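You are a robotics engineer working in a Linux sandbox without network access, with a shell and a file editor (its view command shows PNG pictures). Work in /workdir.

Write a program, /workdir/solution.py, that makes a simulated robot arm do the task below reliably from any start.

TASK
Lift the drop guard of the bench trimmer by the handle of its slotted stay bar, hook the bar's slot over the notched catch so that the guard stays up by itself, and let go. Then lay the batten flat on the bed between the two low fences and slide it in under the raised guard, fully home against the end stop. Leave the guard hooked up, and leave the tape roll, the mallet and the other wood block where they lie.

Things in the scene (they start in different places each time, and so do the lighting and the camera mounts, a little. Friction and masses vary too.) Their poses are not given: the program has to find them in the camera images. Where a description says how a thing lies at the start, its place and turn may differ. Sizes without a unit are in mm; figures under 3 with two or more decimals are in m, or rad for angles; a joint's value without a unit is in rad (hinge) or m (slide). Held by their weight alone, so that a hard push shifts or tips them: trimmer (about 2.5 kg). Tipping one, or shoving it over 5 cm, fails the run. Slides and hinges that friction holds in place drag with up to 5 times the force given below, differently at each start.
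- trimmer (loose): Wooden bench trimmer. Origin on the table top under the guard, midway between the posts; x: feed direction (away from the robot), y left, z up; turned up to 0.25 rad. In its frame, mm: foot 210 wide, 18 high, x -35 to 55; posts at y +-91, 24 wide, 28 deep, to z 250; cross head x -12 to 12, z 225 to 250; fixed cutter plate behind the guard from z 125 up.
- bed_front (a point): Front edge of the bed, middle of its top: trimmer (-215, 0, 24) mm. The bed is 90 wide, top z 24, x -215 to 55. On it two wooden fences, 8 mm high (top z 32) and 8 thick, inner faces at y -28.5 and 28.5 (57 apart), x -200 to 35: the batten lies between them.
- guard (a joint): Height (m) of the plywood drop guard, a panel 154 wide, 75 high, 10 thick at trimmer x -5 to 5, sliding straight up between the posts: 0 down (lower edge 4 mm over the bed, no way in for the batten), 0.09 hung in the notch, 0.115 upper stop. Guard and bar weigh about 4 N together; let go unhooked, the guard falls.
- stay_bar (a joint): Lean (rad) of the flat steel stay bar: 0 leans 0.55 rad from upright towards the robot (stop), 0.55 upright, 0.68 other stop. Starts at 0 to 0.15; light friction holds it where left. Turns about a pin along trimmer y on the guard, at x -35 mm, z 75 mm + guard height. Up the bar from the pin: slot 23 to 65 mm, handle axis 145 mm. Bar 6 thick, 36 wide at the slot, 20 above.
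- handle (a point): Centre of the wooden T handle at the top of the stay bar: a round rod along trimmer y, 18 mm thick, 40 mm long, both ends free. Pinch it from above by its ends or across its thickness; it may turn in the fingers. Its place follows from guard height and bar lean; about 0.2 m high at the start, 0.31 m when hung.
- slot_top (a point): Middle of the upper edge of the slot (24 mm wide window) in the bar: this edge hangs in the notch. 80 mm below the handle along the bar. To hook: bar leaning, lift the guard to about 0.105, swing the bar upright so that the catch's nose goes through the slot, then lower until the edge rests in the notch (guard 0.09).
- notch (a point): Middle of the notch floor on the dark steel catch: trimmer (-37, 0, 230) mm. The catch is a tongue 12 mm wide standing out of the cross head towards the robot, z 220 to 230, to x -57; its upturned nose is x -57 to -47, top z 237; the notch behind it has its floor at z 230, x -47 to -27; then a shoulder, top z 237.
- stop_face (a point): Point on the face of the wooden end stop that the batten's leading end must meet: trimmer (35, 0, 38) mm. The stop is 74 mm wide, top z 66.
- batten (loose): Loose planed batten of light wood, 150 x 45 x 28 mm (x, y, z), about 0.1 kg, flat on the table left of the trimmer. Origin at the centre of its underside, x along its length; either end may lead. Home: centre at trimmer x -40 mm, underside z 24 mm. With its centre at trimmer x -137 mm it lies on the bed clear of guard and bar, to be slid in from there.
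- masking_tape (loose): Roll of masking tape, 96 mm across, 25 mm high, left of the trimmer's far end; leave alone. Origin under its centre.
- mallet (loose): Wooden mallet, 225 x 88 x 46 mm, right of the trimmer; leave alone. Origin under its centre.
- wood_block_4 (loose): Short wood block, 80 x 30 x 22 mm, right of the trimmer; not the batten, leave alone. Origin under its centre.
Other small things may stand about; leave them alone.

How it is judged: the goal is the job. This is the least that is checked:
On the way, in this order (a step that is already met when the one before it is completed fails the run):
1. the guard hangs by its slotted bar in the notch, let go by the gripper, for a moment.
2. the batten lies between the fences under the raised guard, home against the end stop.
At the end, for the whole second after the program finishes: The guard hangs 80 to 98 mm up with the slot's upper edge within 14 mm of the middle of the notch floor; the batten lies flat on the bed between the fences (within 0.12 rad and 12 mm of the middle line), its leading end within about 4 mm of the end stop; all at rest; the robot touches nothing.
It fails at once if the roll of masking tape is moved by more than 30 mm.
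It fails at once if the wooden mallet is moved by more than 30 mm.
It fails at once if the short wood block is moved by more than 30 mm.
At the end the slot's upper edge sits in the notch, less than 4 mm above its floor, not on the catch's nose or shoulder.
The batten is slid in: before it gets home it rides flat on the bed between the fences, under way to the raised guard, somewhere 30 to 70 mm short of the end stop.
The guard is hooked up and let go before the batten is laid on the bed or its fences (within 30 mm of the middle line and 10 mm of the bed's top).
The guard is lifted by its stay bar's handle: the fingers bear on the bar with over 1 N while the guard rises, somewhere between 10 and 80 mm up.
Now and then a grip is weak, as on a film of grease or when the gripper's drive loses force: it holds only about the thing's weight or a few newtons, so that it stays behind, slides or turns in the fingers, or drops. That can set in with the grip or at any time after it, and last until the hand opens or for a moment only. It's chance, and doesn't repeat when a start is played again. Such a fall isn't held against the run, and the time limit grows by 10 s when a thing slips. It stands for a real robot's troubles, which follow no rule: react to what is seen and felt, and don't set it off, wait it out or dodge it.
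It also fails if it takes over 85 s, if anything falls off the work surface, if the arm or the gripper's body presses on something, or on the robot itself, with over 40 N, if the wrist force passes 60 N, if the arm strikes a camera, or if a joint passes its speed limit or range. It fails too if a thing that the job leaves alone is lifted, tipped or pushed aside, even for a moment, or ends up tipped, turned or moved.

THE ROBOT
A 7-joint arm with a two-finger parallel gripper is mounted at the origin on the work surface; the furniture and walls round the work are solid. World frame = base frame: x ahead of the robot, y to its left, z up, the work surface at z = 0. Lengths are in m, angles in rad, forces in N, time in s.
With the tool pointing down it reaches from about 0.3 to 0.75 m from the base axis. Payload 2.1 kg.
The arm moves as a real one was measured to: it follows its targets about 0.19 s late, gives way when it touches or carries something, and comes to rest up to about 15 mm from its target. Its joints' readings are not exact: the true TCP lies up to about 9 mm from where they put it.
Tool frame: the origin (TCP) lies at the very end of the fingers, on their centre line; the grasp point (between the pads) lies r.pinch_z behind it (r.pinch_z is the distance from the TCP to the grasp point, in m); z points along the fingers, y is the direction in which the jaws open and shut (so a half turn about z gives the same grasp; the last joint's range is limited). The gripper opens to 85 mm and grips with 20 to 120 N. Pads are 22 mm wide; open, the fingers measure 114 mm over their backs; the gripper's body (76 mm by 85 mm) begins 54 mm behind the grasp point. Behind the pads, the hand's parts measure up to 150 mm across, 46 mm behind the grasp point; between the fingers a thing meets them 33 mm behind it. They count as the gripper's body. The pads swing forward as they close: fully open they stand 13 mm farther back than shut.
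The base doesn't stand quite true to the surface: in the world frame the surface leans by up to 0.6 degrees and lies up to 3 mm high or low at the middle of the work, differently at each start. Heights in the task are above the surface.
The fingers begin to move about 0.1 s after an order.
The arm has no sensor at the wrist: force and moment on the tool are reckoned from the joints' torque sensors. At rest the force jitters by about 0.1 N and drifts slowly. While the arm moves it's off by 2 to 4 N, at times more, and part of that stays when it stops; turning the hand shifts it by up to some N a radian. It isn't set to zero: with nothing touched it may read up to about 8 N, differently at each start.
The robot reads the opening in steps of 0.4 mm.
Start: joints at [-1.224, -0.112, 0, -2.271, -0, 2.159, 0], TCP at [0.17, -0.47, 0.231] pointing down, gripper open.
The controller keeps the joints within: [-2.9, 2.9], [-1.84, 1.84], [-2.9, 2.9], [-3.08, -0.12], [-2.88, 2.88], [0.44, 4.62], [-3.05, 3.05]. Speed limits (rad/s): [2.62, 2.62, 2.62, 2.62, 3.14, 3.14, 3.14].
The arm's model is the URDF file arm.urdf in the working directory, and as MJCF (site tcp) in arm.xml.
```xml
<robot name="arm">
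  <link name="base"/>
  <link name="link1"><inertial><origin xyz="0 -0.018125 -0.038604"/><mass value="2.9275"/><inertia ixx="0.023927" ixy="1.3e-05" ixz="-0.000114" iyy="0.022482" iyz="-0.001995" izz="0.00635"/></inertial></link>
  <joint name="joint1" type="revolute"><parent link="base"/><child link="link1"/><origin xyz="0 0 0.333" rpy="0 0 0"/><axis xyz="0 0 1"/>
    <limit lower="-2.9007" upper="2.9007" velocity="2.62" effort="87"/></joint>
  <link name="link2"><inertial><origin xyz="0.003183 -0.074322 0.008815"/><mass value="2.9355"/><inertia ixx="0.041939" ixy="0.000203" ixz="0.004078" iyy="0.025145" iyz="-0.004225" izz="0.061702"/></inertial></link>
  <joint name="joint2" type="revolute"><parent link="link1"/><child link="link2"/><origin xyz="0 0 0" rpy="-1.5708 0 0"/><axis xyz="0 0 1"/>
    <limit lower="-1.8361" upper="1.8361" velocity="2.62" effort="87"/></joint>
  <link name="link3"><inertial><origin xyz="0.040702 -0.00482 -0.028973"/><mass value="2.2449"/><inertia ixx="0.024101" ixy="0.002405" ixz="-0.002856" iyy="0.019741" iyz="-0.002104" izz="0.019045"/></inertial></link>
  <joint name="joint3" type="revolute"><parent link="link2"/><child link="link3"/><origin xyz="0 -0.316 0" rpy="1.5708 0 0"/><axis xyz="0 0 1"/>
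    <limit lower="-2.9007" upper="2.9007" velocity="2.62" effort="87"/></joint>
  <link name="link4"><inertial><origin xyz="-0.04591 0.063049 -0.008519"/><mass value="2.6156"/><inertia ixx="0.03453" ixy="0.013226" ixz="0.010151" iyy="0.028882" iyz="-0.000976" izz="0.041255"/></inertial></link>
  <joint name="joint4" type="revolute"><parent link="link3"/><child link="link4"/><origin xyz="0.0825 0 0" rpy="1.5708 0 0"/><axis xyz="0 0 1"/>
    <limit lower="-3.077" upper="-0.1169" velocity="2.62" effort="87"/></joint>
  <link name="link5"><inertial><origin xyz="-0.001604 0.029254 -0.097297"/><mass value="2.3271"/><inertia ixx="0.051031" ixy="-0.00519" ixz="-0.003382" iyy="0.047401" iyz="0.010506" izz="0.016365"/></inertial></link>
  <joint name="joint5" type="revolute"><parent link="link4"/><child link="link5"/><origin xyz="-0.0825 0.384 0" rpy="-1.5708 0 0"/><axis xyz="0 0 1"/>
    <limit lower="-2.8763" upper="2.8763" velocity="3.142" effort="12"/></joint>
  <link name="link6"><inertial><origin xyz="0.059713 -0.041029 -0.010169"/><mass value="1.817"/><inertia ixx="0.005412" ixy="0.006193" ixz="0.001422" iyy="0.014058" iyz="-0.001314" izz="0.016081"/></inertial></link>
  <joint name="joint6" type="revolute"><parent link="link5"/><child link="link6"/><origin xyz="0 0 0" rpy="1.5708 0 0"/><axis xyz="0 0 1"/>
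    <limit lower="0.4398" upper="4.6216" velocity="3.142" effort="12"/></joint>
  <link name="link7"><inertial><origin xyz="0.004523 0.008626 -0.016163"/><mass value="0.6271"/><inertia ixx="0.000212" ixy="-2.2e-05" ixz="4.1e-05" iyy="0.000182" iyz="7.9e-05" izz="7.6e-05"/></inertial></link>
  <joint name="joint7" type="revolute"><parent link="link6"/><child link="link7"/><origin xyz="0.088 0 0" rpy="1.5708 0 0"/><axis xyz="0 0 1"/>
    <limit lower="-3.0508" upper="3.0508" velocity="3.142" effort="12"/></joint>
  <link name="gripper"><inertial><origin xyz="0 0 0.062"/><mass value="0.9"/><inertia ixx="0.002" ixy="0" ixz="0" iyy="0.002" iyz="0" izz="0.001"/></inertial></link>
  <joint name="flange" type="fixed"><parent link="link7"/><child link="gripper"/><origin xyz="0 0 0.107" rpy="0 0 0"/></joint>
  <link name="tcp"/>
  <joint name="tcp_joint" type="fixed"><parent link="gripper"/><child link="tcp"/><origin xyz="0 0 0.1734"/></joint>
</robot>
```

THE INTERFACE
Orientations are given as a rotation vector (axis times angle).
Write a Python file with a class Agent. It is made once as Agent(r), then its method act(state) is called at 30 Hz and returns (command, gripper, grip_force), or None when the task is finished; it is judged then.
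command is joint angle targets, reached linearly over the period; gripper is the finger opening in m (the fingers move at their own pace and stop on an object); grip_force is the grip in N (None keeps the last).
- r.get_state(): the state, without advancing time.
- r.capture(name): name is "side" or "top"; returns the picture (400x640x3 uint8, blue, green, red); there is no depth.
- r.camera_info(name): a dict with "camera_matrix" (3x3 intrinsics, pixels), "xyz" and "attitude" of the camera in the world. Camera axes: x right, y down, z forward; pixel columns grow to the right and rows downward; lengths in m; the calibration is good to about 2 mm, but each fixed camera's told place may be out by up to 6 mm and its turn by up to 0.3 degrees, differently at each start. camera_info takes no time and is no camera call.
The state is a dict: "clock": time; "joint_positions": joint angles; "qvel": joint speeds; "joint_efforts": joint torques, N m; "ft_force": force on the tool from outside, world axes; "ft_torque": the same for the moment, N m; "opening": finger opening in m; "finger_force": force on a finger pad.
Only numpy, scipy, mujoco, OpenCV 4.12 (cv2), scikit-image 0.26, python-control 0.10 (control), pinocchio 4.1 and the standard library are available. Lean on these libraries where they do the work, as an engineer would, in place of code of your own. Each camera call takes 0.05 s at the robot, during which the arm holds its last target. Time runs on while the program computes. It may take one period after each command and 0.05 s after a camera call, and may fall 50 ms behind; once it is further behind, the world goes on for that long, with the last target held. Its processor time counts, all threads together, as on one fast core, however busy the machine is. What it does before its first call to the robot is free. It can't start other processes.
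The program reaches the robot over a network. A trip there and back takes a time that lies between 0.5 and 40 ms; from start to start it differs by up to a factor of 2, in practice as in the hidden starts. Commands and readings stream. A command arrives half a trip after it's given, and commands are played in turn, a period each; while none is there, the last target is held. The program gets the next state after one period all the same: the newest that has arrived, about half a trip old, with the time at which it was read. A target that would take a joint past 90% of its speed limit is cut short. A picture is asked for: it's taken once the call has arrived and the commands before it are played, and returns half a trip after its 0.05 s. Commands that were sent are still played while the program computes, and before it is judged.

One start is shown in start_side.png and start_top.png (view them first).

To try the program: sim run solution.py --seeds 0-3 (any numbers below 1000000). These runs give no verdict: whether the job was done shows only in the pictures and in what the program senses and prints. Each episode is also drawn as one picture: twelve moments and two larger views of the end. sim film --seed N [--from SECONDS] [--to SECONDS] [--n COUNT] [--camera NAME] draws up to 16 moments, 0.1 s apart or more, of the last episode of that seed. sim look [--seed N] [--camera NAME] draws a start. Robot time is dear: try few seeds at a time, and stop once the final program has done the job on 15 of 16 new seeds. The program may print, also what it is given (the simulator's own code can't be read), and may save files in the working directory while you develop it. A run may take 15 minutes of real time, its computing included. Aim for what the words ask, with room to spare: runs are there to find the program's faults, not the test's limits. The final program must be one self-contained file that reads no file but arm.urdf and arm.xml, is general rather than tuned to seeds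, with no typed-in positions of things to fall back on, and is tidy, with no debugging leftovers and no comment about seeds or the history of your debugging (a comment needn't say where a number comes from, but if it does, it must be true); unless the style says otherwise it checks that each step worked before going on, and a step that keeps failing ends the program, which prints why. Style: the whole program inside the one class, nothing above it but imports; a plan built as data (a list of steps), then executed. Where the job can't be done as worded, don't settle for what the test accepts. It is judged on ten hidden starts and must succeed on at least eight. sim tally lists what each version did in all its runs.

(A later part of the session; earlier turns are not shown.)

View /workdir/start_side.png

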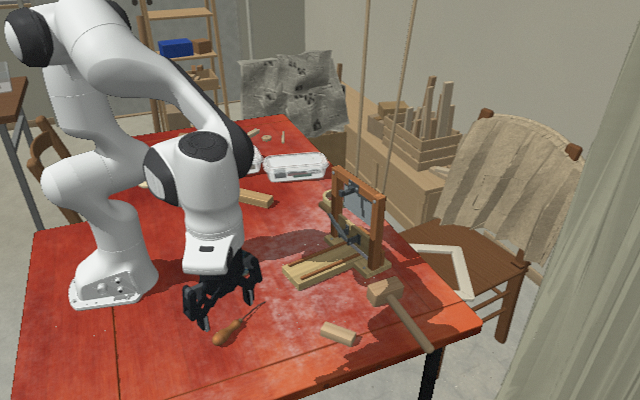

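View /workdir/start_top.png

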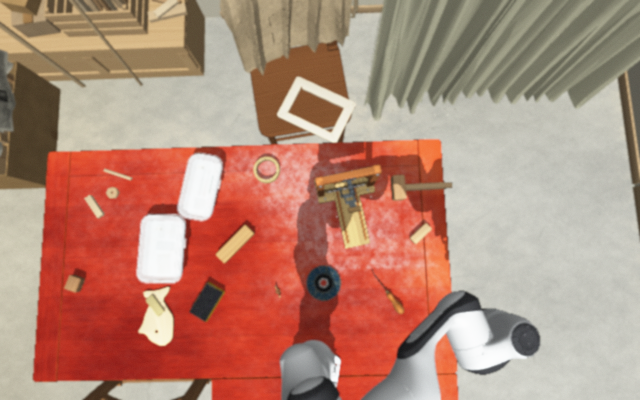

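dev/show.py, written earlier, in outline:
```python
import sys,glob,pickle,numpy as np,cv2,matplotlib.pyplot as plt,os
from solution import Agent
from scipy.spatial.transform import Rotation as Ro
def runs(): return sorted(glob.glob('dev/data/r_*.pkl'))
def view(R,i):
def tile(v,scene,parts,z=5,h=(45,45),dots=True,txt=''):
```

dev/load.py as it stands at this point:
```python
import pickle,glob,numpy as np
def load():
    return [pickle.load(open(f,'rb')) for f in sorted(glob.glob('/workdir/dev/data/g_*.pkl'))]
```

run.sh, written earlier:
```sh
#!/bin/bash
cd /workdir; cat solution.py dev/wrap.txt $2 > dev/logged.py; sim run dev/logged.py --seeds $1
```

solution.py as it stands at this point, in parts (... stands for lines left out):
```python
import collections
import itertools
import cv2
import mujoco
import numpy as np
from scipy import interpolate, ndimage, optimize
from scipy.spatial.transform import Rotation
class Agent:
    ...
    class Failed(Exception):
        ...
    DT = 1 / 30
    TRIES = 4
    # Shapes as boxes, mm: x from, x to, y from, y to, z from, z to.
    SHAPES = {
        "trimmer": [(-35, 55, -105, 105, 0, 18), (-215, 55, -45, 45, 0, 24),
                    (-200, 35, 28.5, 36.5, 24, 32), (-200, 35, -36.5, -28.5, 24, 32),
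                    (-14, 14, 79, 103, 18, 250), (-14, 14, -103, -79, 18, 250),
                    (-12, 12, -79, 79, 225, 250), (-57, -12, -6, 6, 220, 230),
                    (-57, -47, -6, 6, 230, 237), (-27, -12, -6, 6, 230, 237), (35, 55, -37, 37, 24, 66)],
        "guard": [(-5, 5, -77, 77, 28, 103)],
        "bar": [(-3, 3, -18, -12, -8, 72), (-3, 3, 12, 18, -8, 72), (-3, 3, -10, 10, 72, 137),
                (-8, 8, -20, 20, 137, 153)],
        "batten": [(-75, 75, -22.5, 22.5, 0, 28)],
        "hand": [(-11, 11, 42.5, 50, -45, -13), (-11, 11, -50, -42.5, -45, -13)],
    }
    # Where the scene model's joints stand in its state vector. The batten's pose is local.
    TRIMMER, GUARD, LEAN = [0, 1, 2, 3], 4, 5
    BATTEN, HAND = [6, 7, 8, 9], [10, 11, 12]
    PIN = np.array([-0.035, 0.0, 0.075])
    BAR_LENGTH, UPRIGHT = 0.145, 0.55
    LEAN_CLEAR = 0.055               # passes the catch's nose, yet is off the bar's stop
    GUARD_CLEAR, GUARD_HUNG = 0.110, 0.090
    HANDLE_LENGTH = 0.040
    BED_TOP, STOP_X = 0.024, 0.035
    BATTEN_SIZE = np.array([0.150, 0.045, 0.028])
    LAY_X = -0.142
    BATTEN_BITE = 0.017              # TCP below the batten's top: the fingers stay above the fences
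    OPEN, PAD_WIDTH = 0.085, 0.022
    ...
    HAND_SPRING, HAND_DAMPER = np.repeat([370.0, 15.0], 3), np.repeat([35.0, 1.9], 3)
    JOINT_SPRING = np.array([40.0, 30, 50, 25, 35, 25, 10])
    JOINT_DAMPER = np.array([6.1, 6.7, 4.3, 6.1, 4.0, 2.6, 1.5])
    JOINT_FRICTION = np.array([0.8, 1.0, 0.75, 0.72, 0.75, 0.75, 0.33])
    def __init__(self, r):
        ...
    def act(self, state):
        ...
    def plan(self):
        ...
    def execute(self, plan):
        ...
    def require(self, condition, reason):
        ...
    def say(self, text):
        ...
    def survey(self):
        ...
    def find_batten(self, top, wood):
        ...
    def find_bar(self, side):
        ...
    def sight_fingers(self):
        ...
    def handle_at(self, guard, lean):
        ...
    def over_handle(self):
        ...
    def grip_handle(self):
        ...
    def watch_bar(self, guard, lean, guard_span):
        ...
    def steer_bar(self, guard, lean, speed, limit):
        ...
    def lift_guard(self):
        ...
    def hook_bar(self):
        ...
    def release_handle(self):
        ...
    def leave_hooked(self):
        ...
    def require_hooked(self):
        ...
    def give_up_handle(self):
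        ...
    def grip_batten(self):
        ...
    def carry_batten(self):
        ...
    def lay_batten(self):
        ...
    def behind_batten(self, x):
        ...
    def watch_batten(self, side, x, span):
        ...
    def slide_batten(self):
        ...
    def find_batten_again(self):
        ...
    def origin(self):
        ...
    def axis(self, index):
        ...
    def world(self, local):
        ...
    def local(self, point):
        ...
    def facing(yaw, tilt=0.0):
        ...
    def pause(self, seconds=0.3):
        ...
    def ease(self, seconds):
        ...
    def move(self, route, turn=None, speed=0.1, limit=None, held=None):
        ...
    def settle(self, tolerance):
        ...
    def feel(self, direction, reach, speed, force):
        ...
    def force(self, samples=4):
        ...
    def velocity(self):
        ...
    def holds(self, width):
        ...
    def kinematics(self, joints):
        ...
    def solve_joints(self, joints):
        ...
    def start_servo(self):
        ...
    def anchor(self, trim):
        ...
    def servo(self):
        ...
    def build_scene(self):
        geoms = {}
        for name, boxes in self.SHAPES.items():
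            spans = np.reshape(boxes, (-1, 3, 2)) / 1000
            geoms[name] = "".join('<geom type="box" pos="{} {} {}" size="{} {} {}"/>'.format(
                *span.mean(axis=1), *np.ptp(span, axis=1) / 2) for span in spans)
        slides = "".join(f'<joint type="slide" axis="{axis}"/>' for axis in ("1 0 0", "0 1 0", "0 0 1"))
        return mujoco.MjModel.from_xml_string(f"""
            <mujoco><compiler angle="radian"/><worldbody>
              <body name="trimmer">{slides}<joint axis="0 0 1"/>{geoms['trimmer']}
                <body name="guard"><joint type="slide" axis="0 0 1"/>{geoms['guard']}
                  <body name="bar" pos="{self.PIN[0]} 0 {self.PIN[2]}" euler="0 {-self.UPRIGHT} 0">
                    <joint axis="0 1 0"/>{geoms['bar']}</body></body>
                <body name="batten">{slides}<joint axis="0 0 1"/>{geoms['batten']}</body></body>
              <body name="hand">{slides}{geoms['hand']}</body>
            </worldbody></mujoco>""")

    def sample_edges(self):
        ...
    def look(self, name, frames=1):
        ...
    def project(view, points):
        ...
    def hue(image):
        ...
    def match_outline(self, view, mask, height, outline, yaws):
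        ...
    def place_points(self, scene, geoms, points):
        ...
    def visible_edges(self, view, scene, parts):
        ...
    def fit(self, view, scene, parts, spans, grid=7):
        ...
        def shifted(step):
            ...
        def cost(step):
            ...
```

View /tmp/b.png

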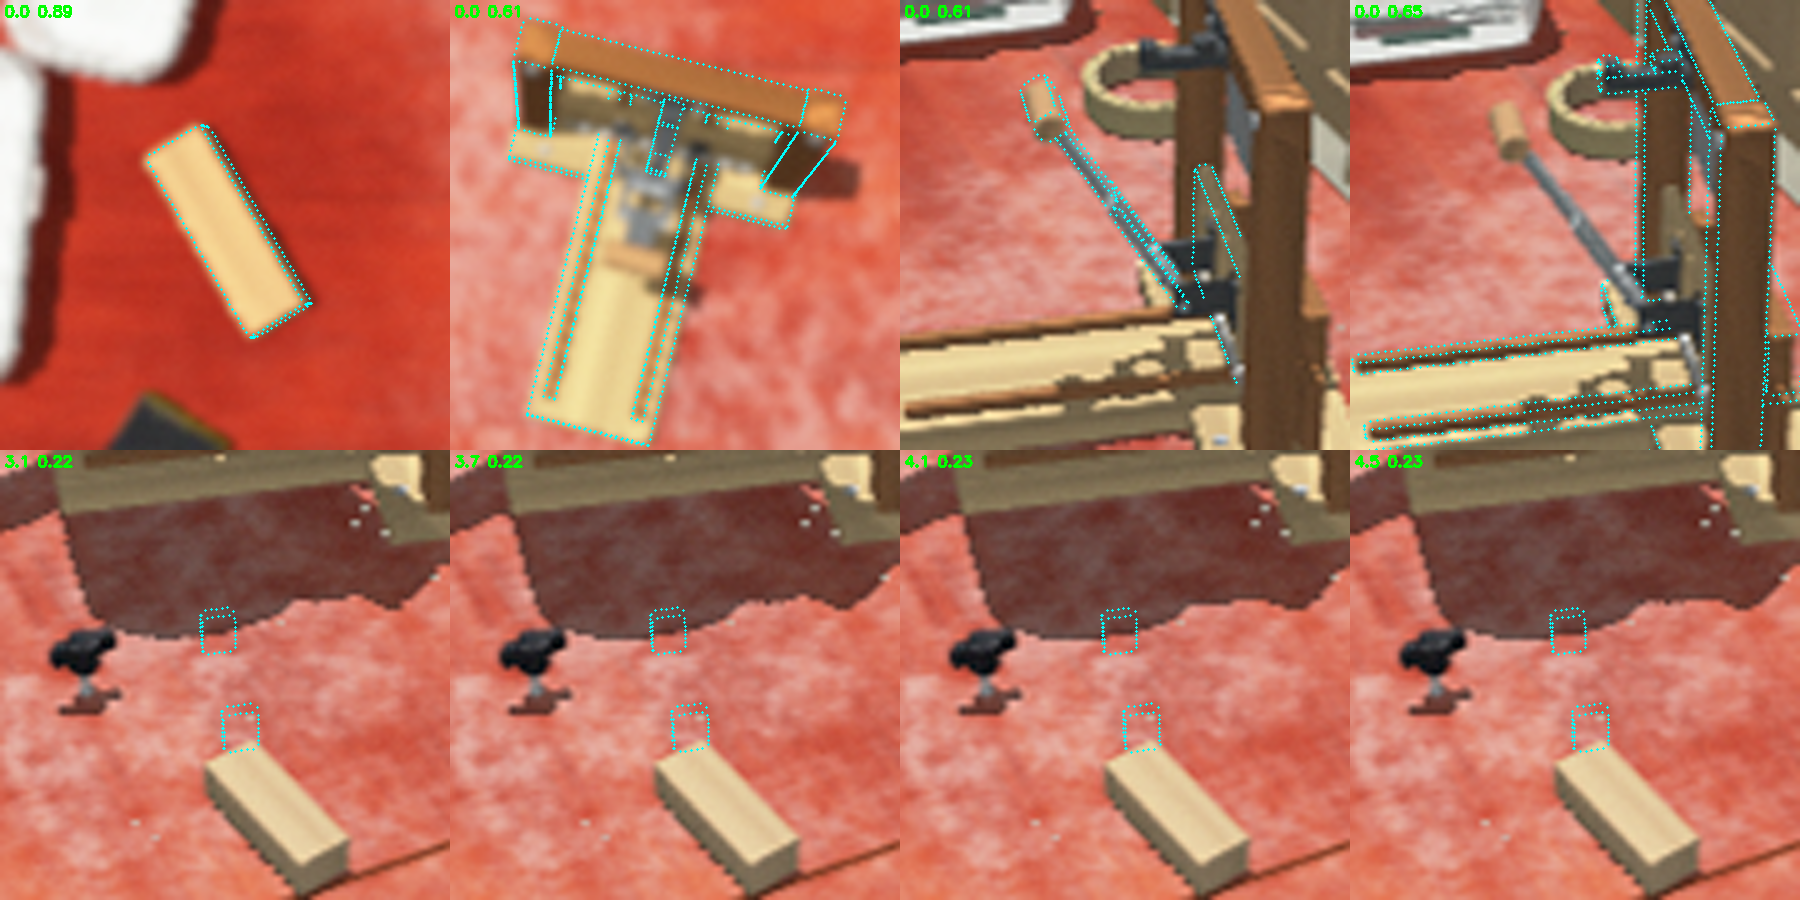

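```bash
cd /workdir; python - <<'E'
s=open('solution.py').read()
s=s.replace("""<body name="hand">{slides}{geoms['hand']}</body>""","""<body>{slides}<inertial pos="0 0 0" mass="1" diaginertia="1 1 1"/>
                <body name="hand">{geoms['hand']}</body></body>""")
open('solution.py','w').write(s)
E
dev/run.sh 0; python dev/show.py -1
```

View /tmp/b.png

View /tmp/a.png

```text
seed 0: ran (35.64 s, 0.52 s of it while the program computed)
  peaks (forces smoothed over 0.04 s; joint_speed as a share of its limit): {'wrist_N': 9.35, 'joint_speed': 0.48}
  printed:
          fit top ['trimmer'] [ 626. -110. -250.] -> [ 630.3 -112.1 -248.6] q 0.61 (0.12s)
          fit side ['trimmer'] [ 630.3 -112.1 -248.6] -> [ 622.1 -109.4 -247.1] q 0.65 (0.15s)
          fit top ['batten'] [-327.1  360.7  768.6] -> [-327.3  361.7  802.1] q 0.89 (0.06s)
          fit side ['guard', 'bar'] [90.] -> [27.1] q 0.61 (0.03s)
          fit side ['guard', 'bar'] [ 95. 500.] -> [ 99.6 592.1] q 0.34 (0.04s)
          fit side ['guard', 'bar'] [100. 270.] -> [ 99.3 228.6] q 0.34 (0.04s)
    [  0.6 s] survey: done   | tcp [-358.3 -460.   231. ] org [ 630.3 -112.1    0. ] g 0.0 lean 0.027 op 85.3
          fit side ['hand'] [525.4 225.3] -> [520.3 225.3] q 0.64 (0.05s)
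    [  3.2 s] sight fingers: done   | tcp [-104.6   -0.5  224.9] org [ 626.9 -110.1    0.3] g 0.0 lean 0.027 op 84.9
          fit side ['guard', 'bar'] [ 0.  27.1] -> [-1.8 49.3] q 0.57 (0.04s)
    [  6.9 s] grip handle: done   | tcp [-104.6   -0.   177.2] org [ 623.7 -117.6    5. ] g -1.8 lean 0.049 op 39.3
          fit side ['guard', 'bar'] [104.  55.] -> [109.5  65.4] q 0.61 (0.03s)
    [  9.1 s] lift guard: done   | tcp [-104.2   -1.5  289.3] org [ 623.7 -117.6    5. ] g 110.0 lean 0.055 op 39.3
          feel True [-33.5  -1.6 288.9]
    [ 13.1 s] hook bar: done   | tcp [-33.5  -1.6 288.9] org [ 623.7 -117.6    5. ] g 92.1 lean 0.550 op 39.3
          fit side ['guard', 'bar'] [90.] -> [226.1] q 0.28 (0.02s)
          fit side ['guard', 'bar'] [ 95. 500.] -> [ 87.6 528.9] q 0.58 (0.03s)
          fit side ['guard', 'bar'] [100. 270.] -> [ 88.4 274.2] q 0.44 (0.03s)
    [ 14.2 s] let go of handle: done   | tcp [-25.1  -2.9 339.8] org [ 623.7 -117.6    5. ] g 87.6 lean 0.529 op 84.9
          feel True [-325.5  363.5   29.8]
    [ 22.0 s] grip batten: done   | tcp [-327.   362.1   11.9] org [ 623.7 -117.6    5. ] g 87.6 lean 0.529 op 43.6
    [ 25.8 s] carry batten: done   | tcp [-142.3   -0.4   55.4] org [ 623.7 -117.6    5. ] g 87.6 lean 0.529 op 43.6
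          feel True [-142.4    0.    33.7]
          fit side ['batten'] [-142.    0.    0.] -> [-139.7   -2.8   -1.4] q 0.78 (0.05s)
    [ 28.8 s] lay batten: done   | tcp [-244.3    1.    55.6] org [ 623.7 -117.6    5. ] g 87.6 lean 0.529 op 63.7
          feel True [-121.4   -0.2   37.3]
          fit side ['trimmer'] [ 622.1 -109.4 -247.1] -> [ 622.4 -109.3 -246.9] q 0.56 (0.06s)
          fit side ['batten'] [-46.   0.   0.] -> [-39.2  -3.7 -18.3] q 0.67 (0.05s)
          fit side ['guard', 'bar'] [90.] -> [225.] q 0.27 (0.02s)
          fit side ['guard', 'bar'] [ 95. 500.] -> [ 87.7 526.2] q 0.60 (0.03s)
          fit side ['guard', 'bar'] [100. 270.] -> [ 83.2 287.7] q 0.45 (0.04s)
    [ 34.1 s] slide batten home: done   | tcp [-170.    -0.6   80.6] org [ 624.  -117.5    5. ] g 87.7 lean 0.526 op 0.0
    [ 34.1 s] job done   | tcp [-170.    -0.6   80.6] org [ 624.  -117.5    5. ] g 87.7 lean 0.526 op 0.0
seed 0 drawn, picture: /workdir/pics/film_23_0.png
1 run
```

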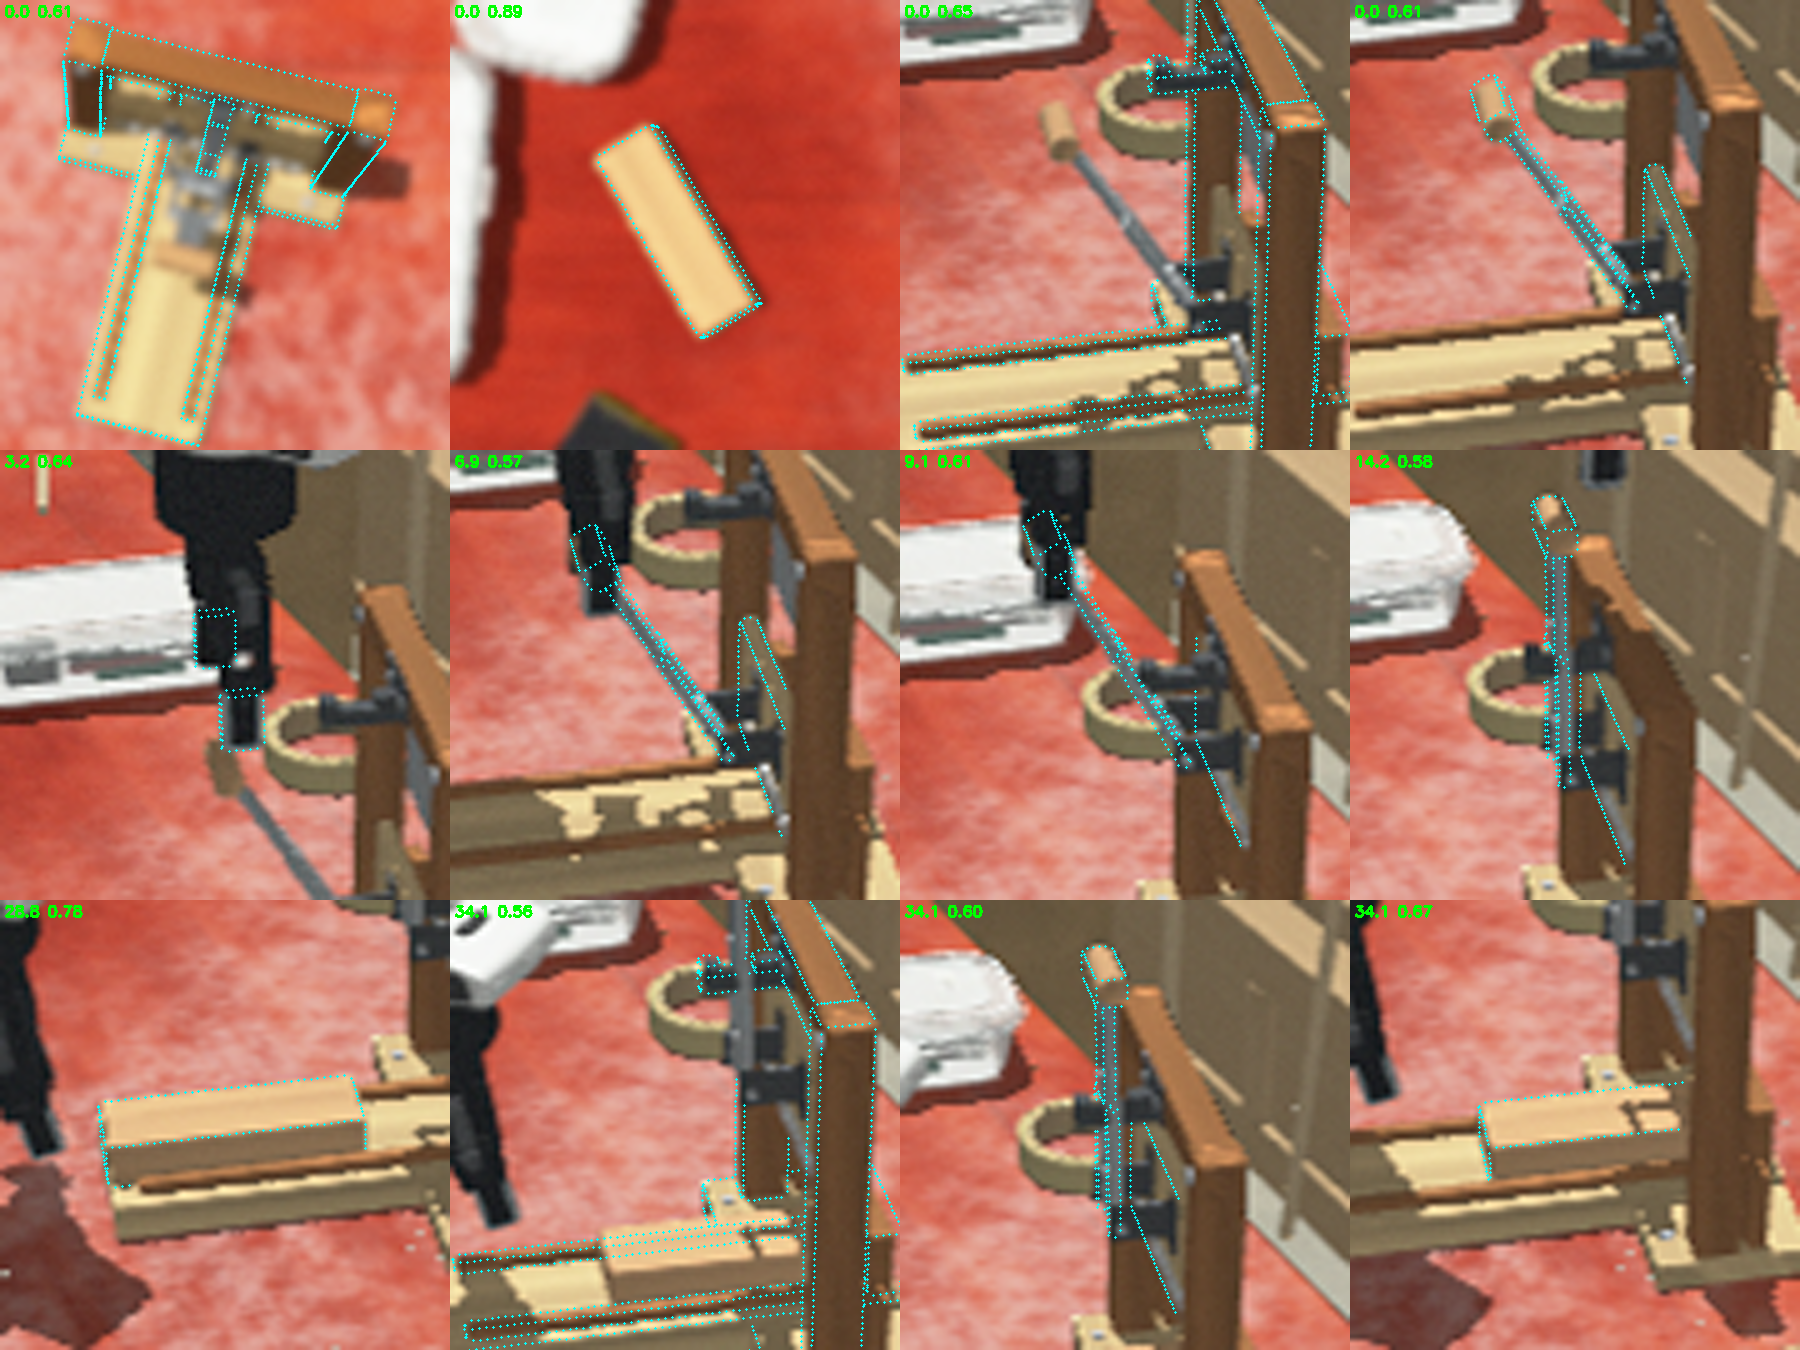

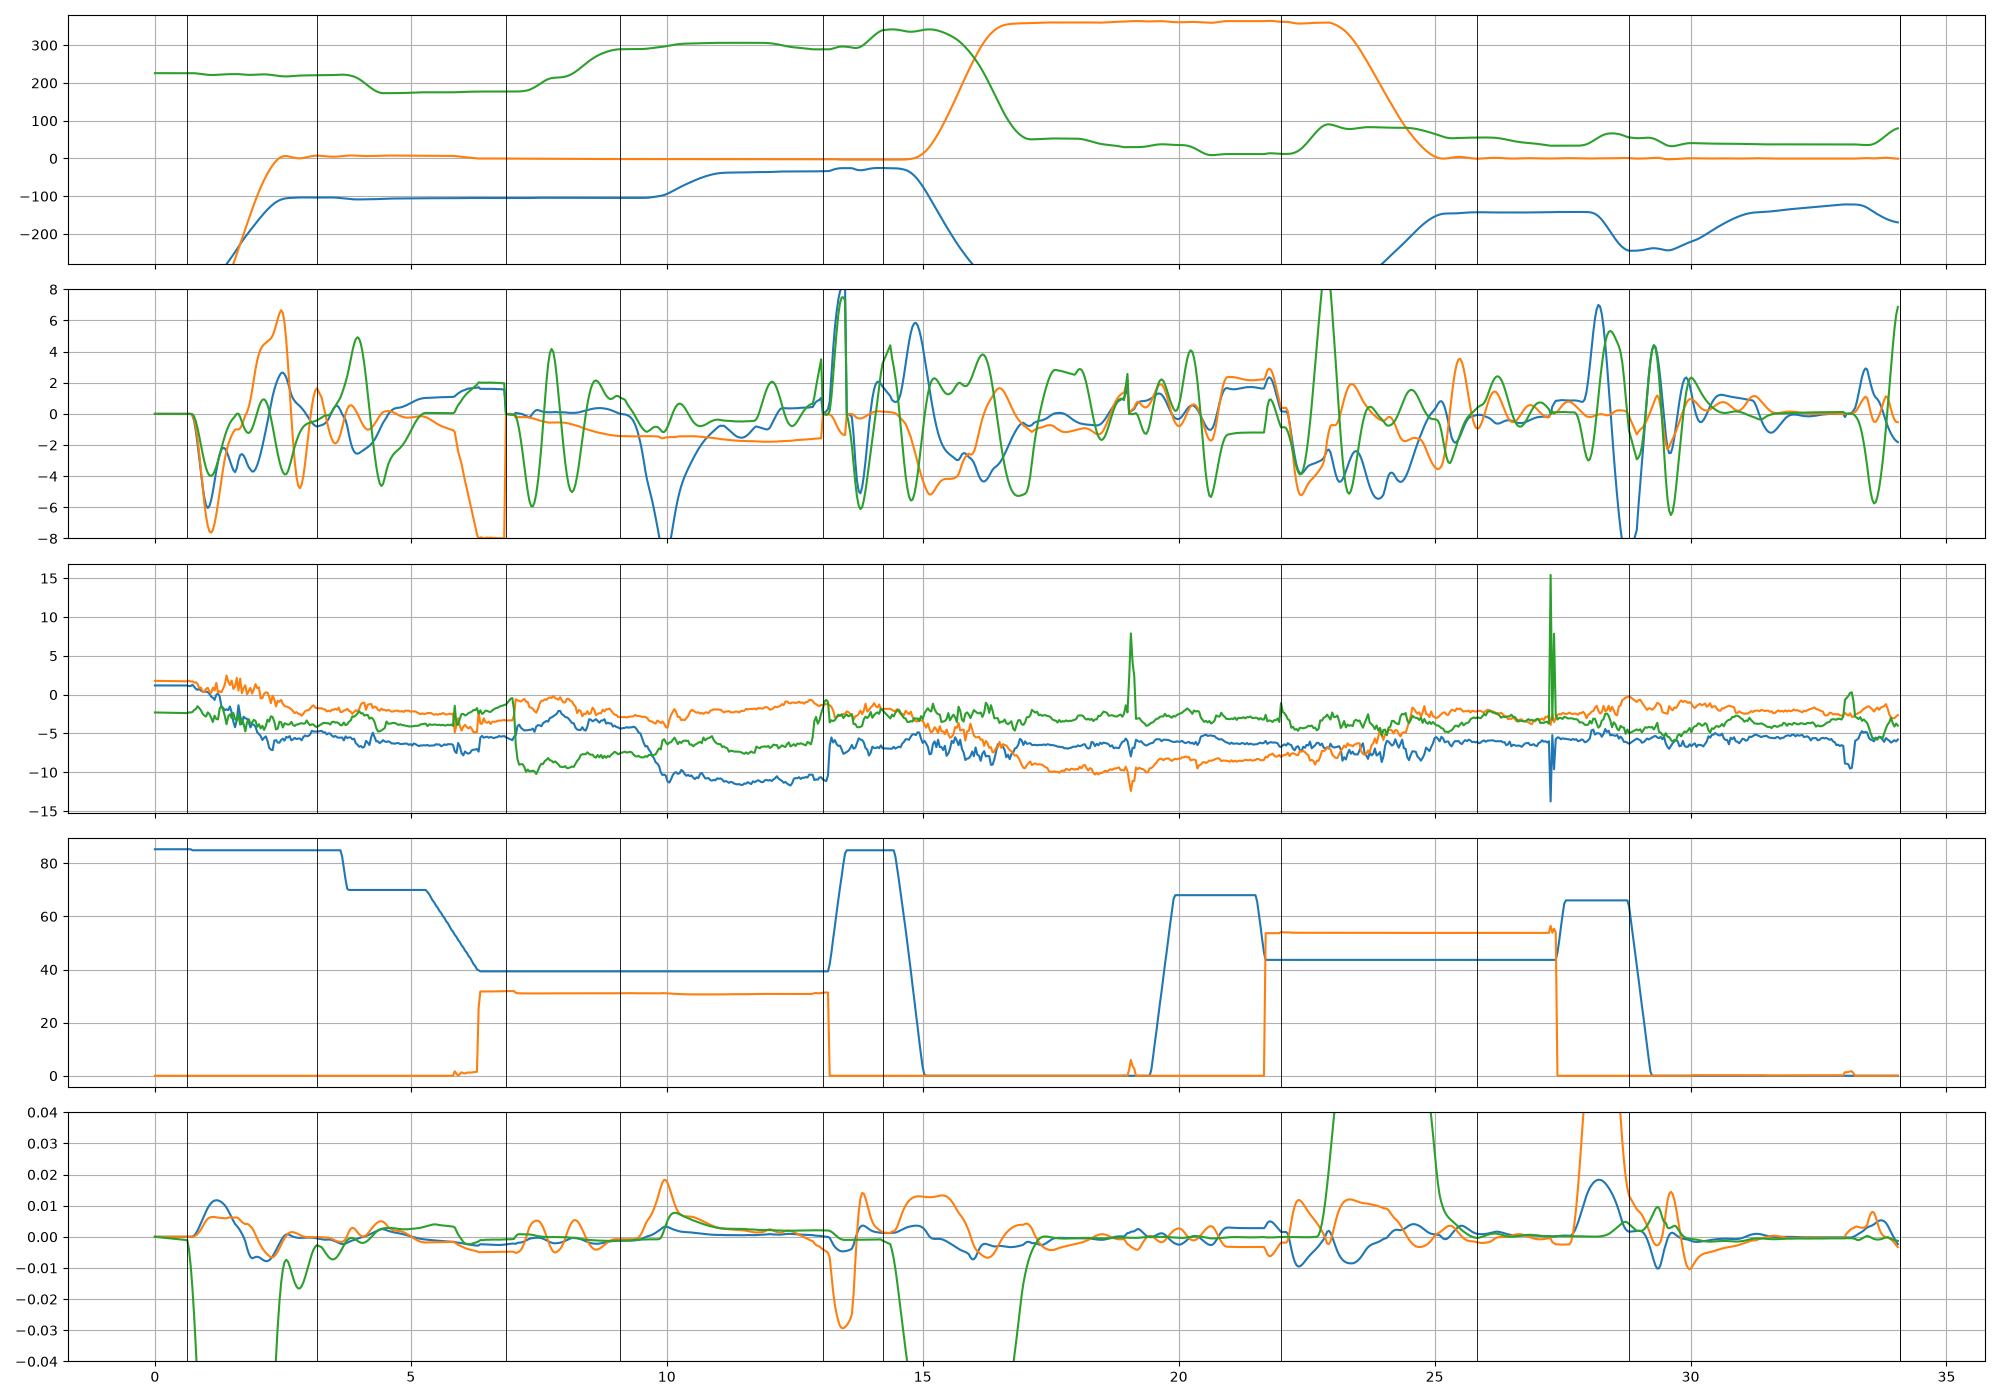

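```bash
cd /workdir; python - <<'E'
s=open('solution.py').read()
s=s.replace('''"guard": [(-5, 5, -77, 77, 28, 103)],''','''"guard": [(-5, 5, -77, 77, 28, 103), (-42, -5, 20, 26, 66, 84), (-42, -5, -26, -20, 66, 84)],''')
open('solution.py','w').write(s)
E
cat > dev/t1.py <<'E'
from show import *
sys.path.insert(0,'dev'); from load import load
D=load(); T=[]
for d in D:
    i=d['side_info']; j=d['top_info']
    class R:
        def capture(s,n): return d[n][0]
        def camera_info(s,n): return d[n+'_info']
    A.r=R(); list(A.survey()); v=A.look('side')
    sc,q=A.fit(v,A.seen['side'],['guard','bar'],{4:.005,5:.03})
    print('%.1f %.3f %.2f'%(sc[4]*1e3,sc[5],q),end=' | ')
    if len(T)<12 and D.index(d) in (0,2,5,9,13,18) if False else len(T)<12:
        T+=[tile(v,A.seen['side'],['guard'],z=10,h=(22,22),dots=k) for k in (0,1)] if abs(A.yaw)>.13 else []
sheet(T,4,'/tmp/b.png')
E
python dev/t1.py
```

View /tmp/b.png

```text
0.2 0.117 0.62 | 1.3 0.022 0.66 | 1.8 -0.018 0.74 | 3.2 0.053 0.76 | 0.8 0.114 0.70 | 1.0 0.073 0.78 | 1.0 0.093 0.72 | 1.8 0.030 0.67 | -0.7 0.048 0.64 | 2.1 0.128 0.58 | 0.4 0.041 0.59 | 1.8 0.149 0.66 | 3.4 0.106 0.76 | 0.2 0.059 0.69 | 1.8 0.053 0.75 | 1.8 0.022 0.68 | 2.2 0.138 0.74 | 3.5 0.017 0.76 | 2.2 0.067 0.69 | 2.9 0.006 0.69 |
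```

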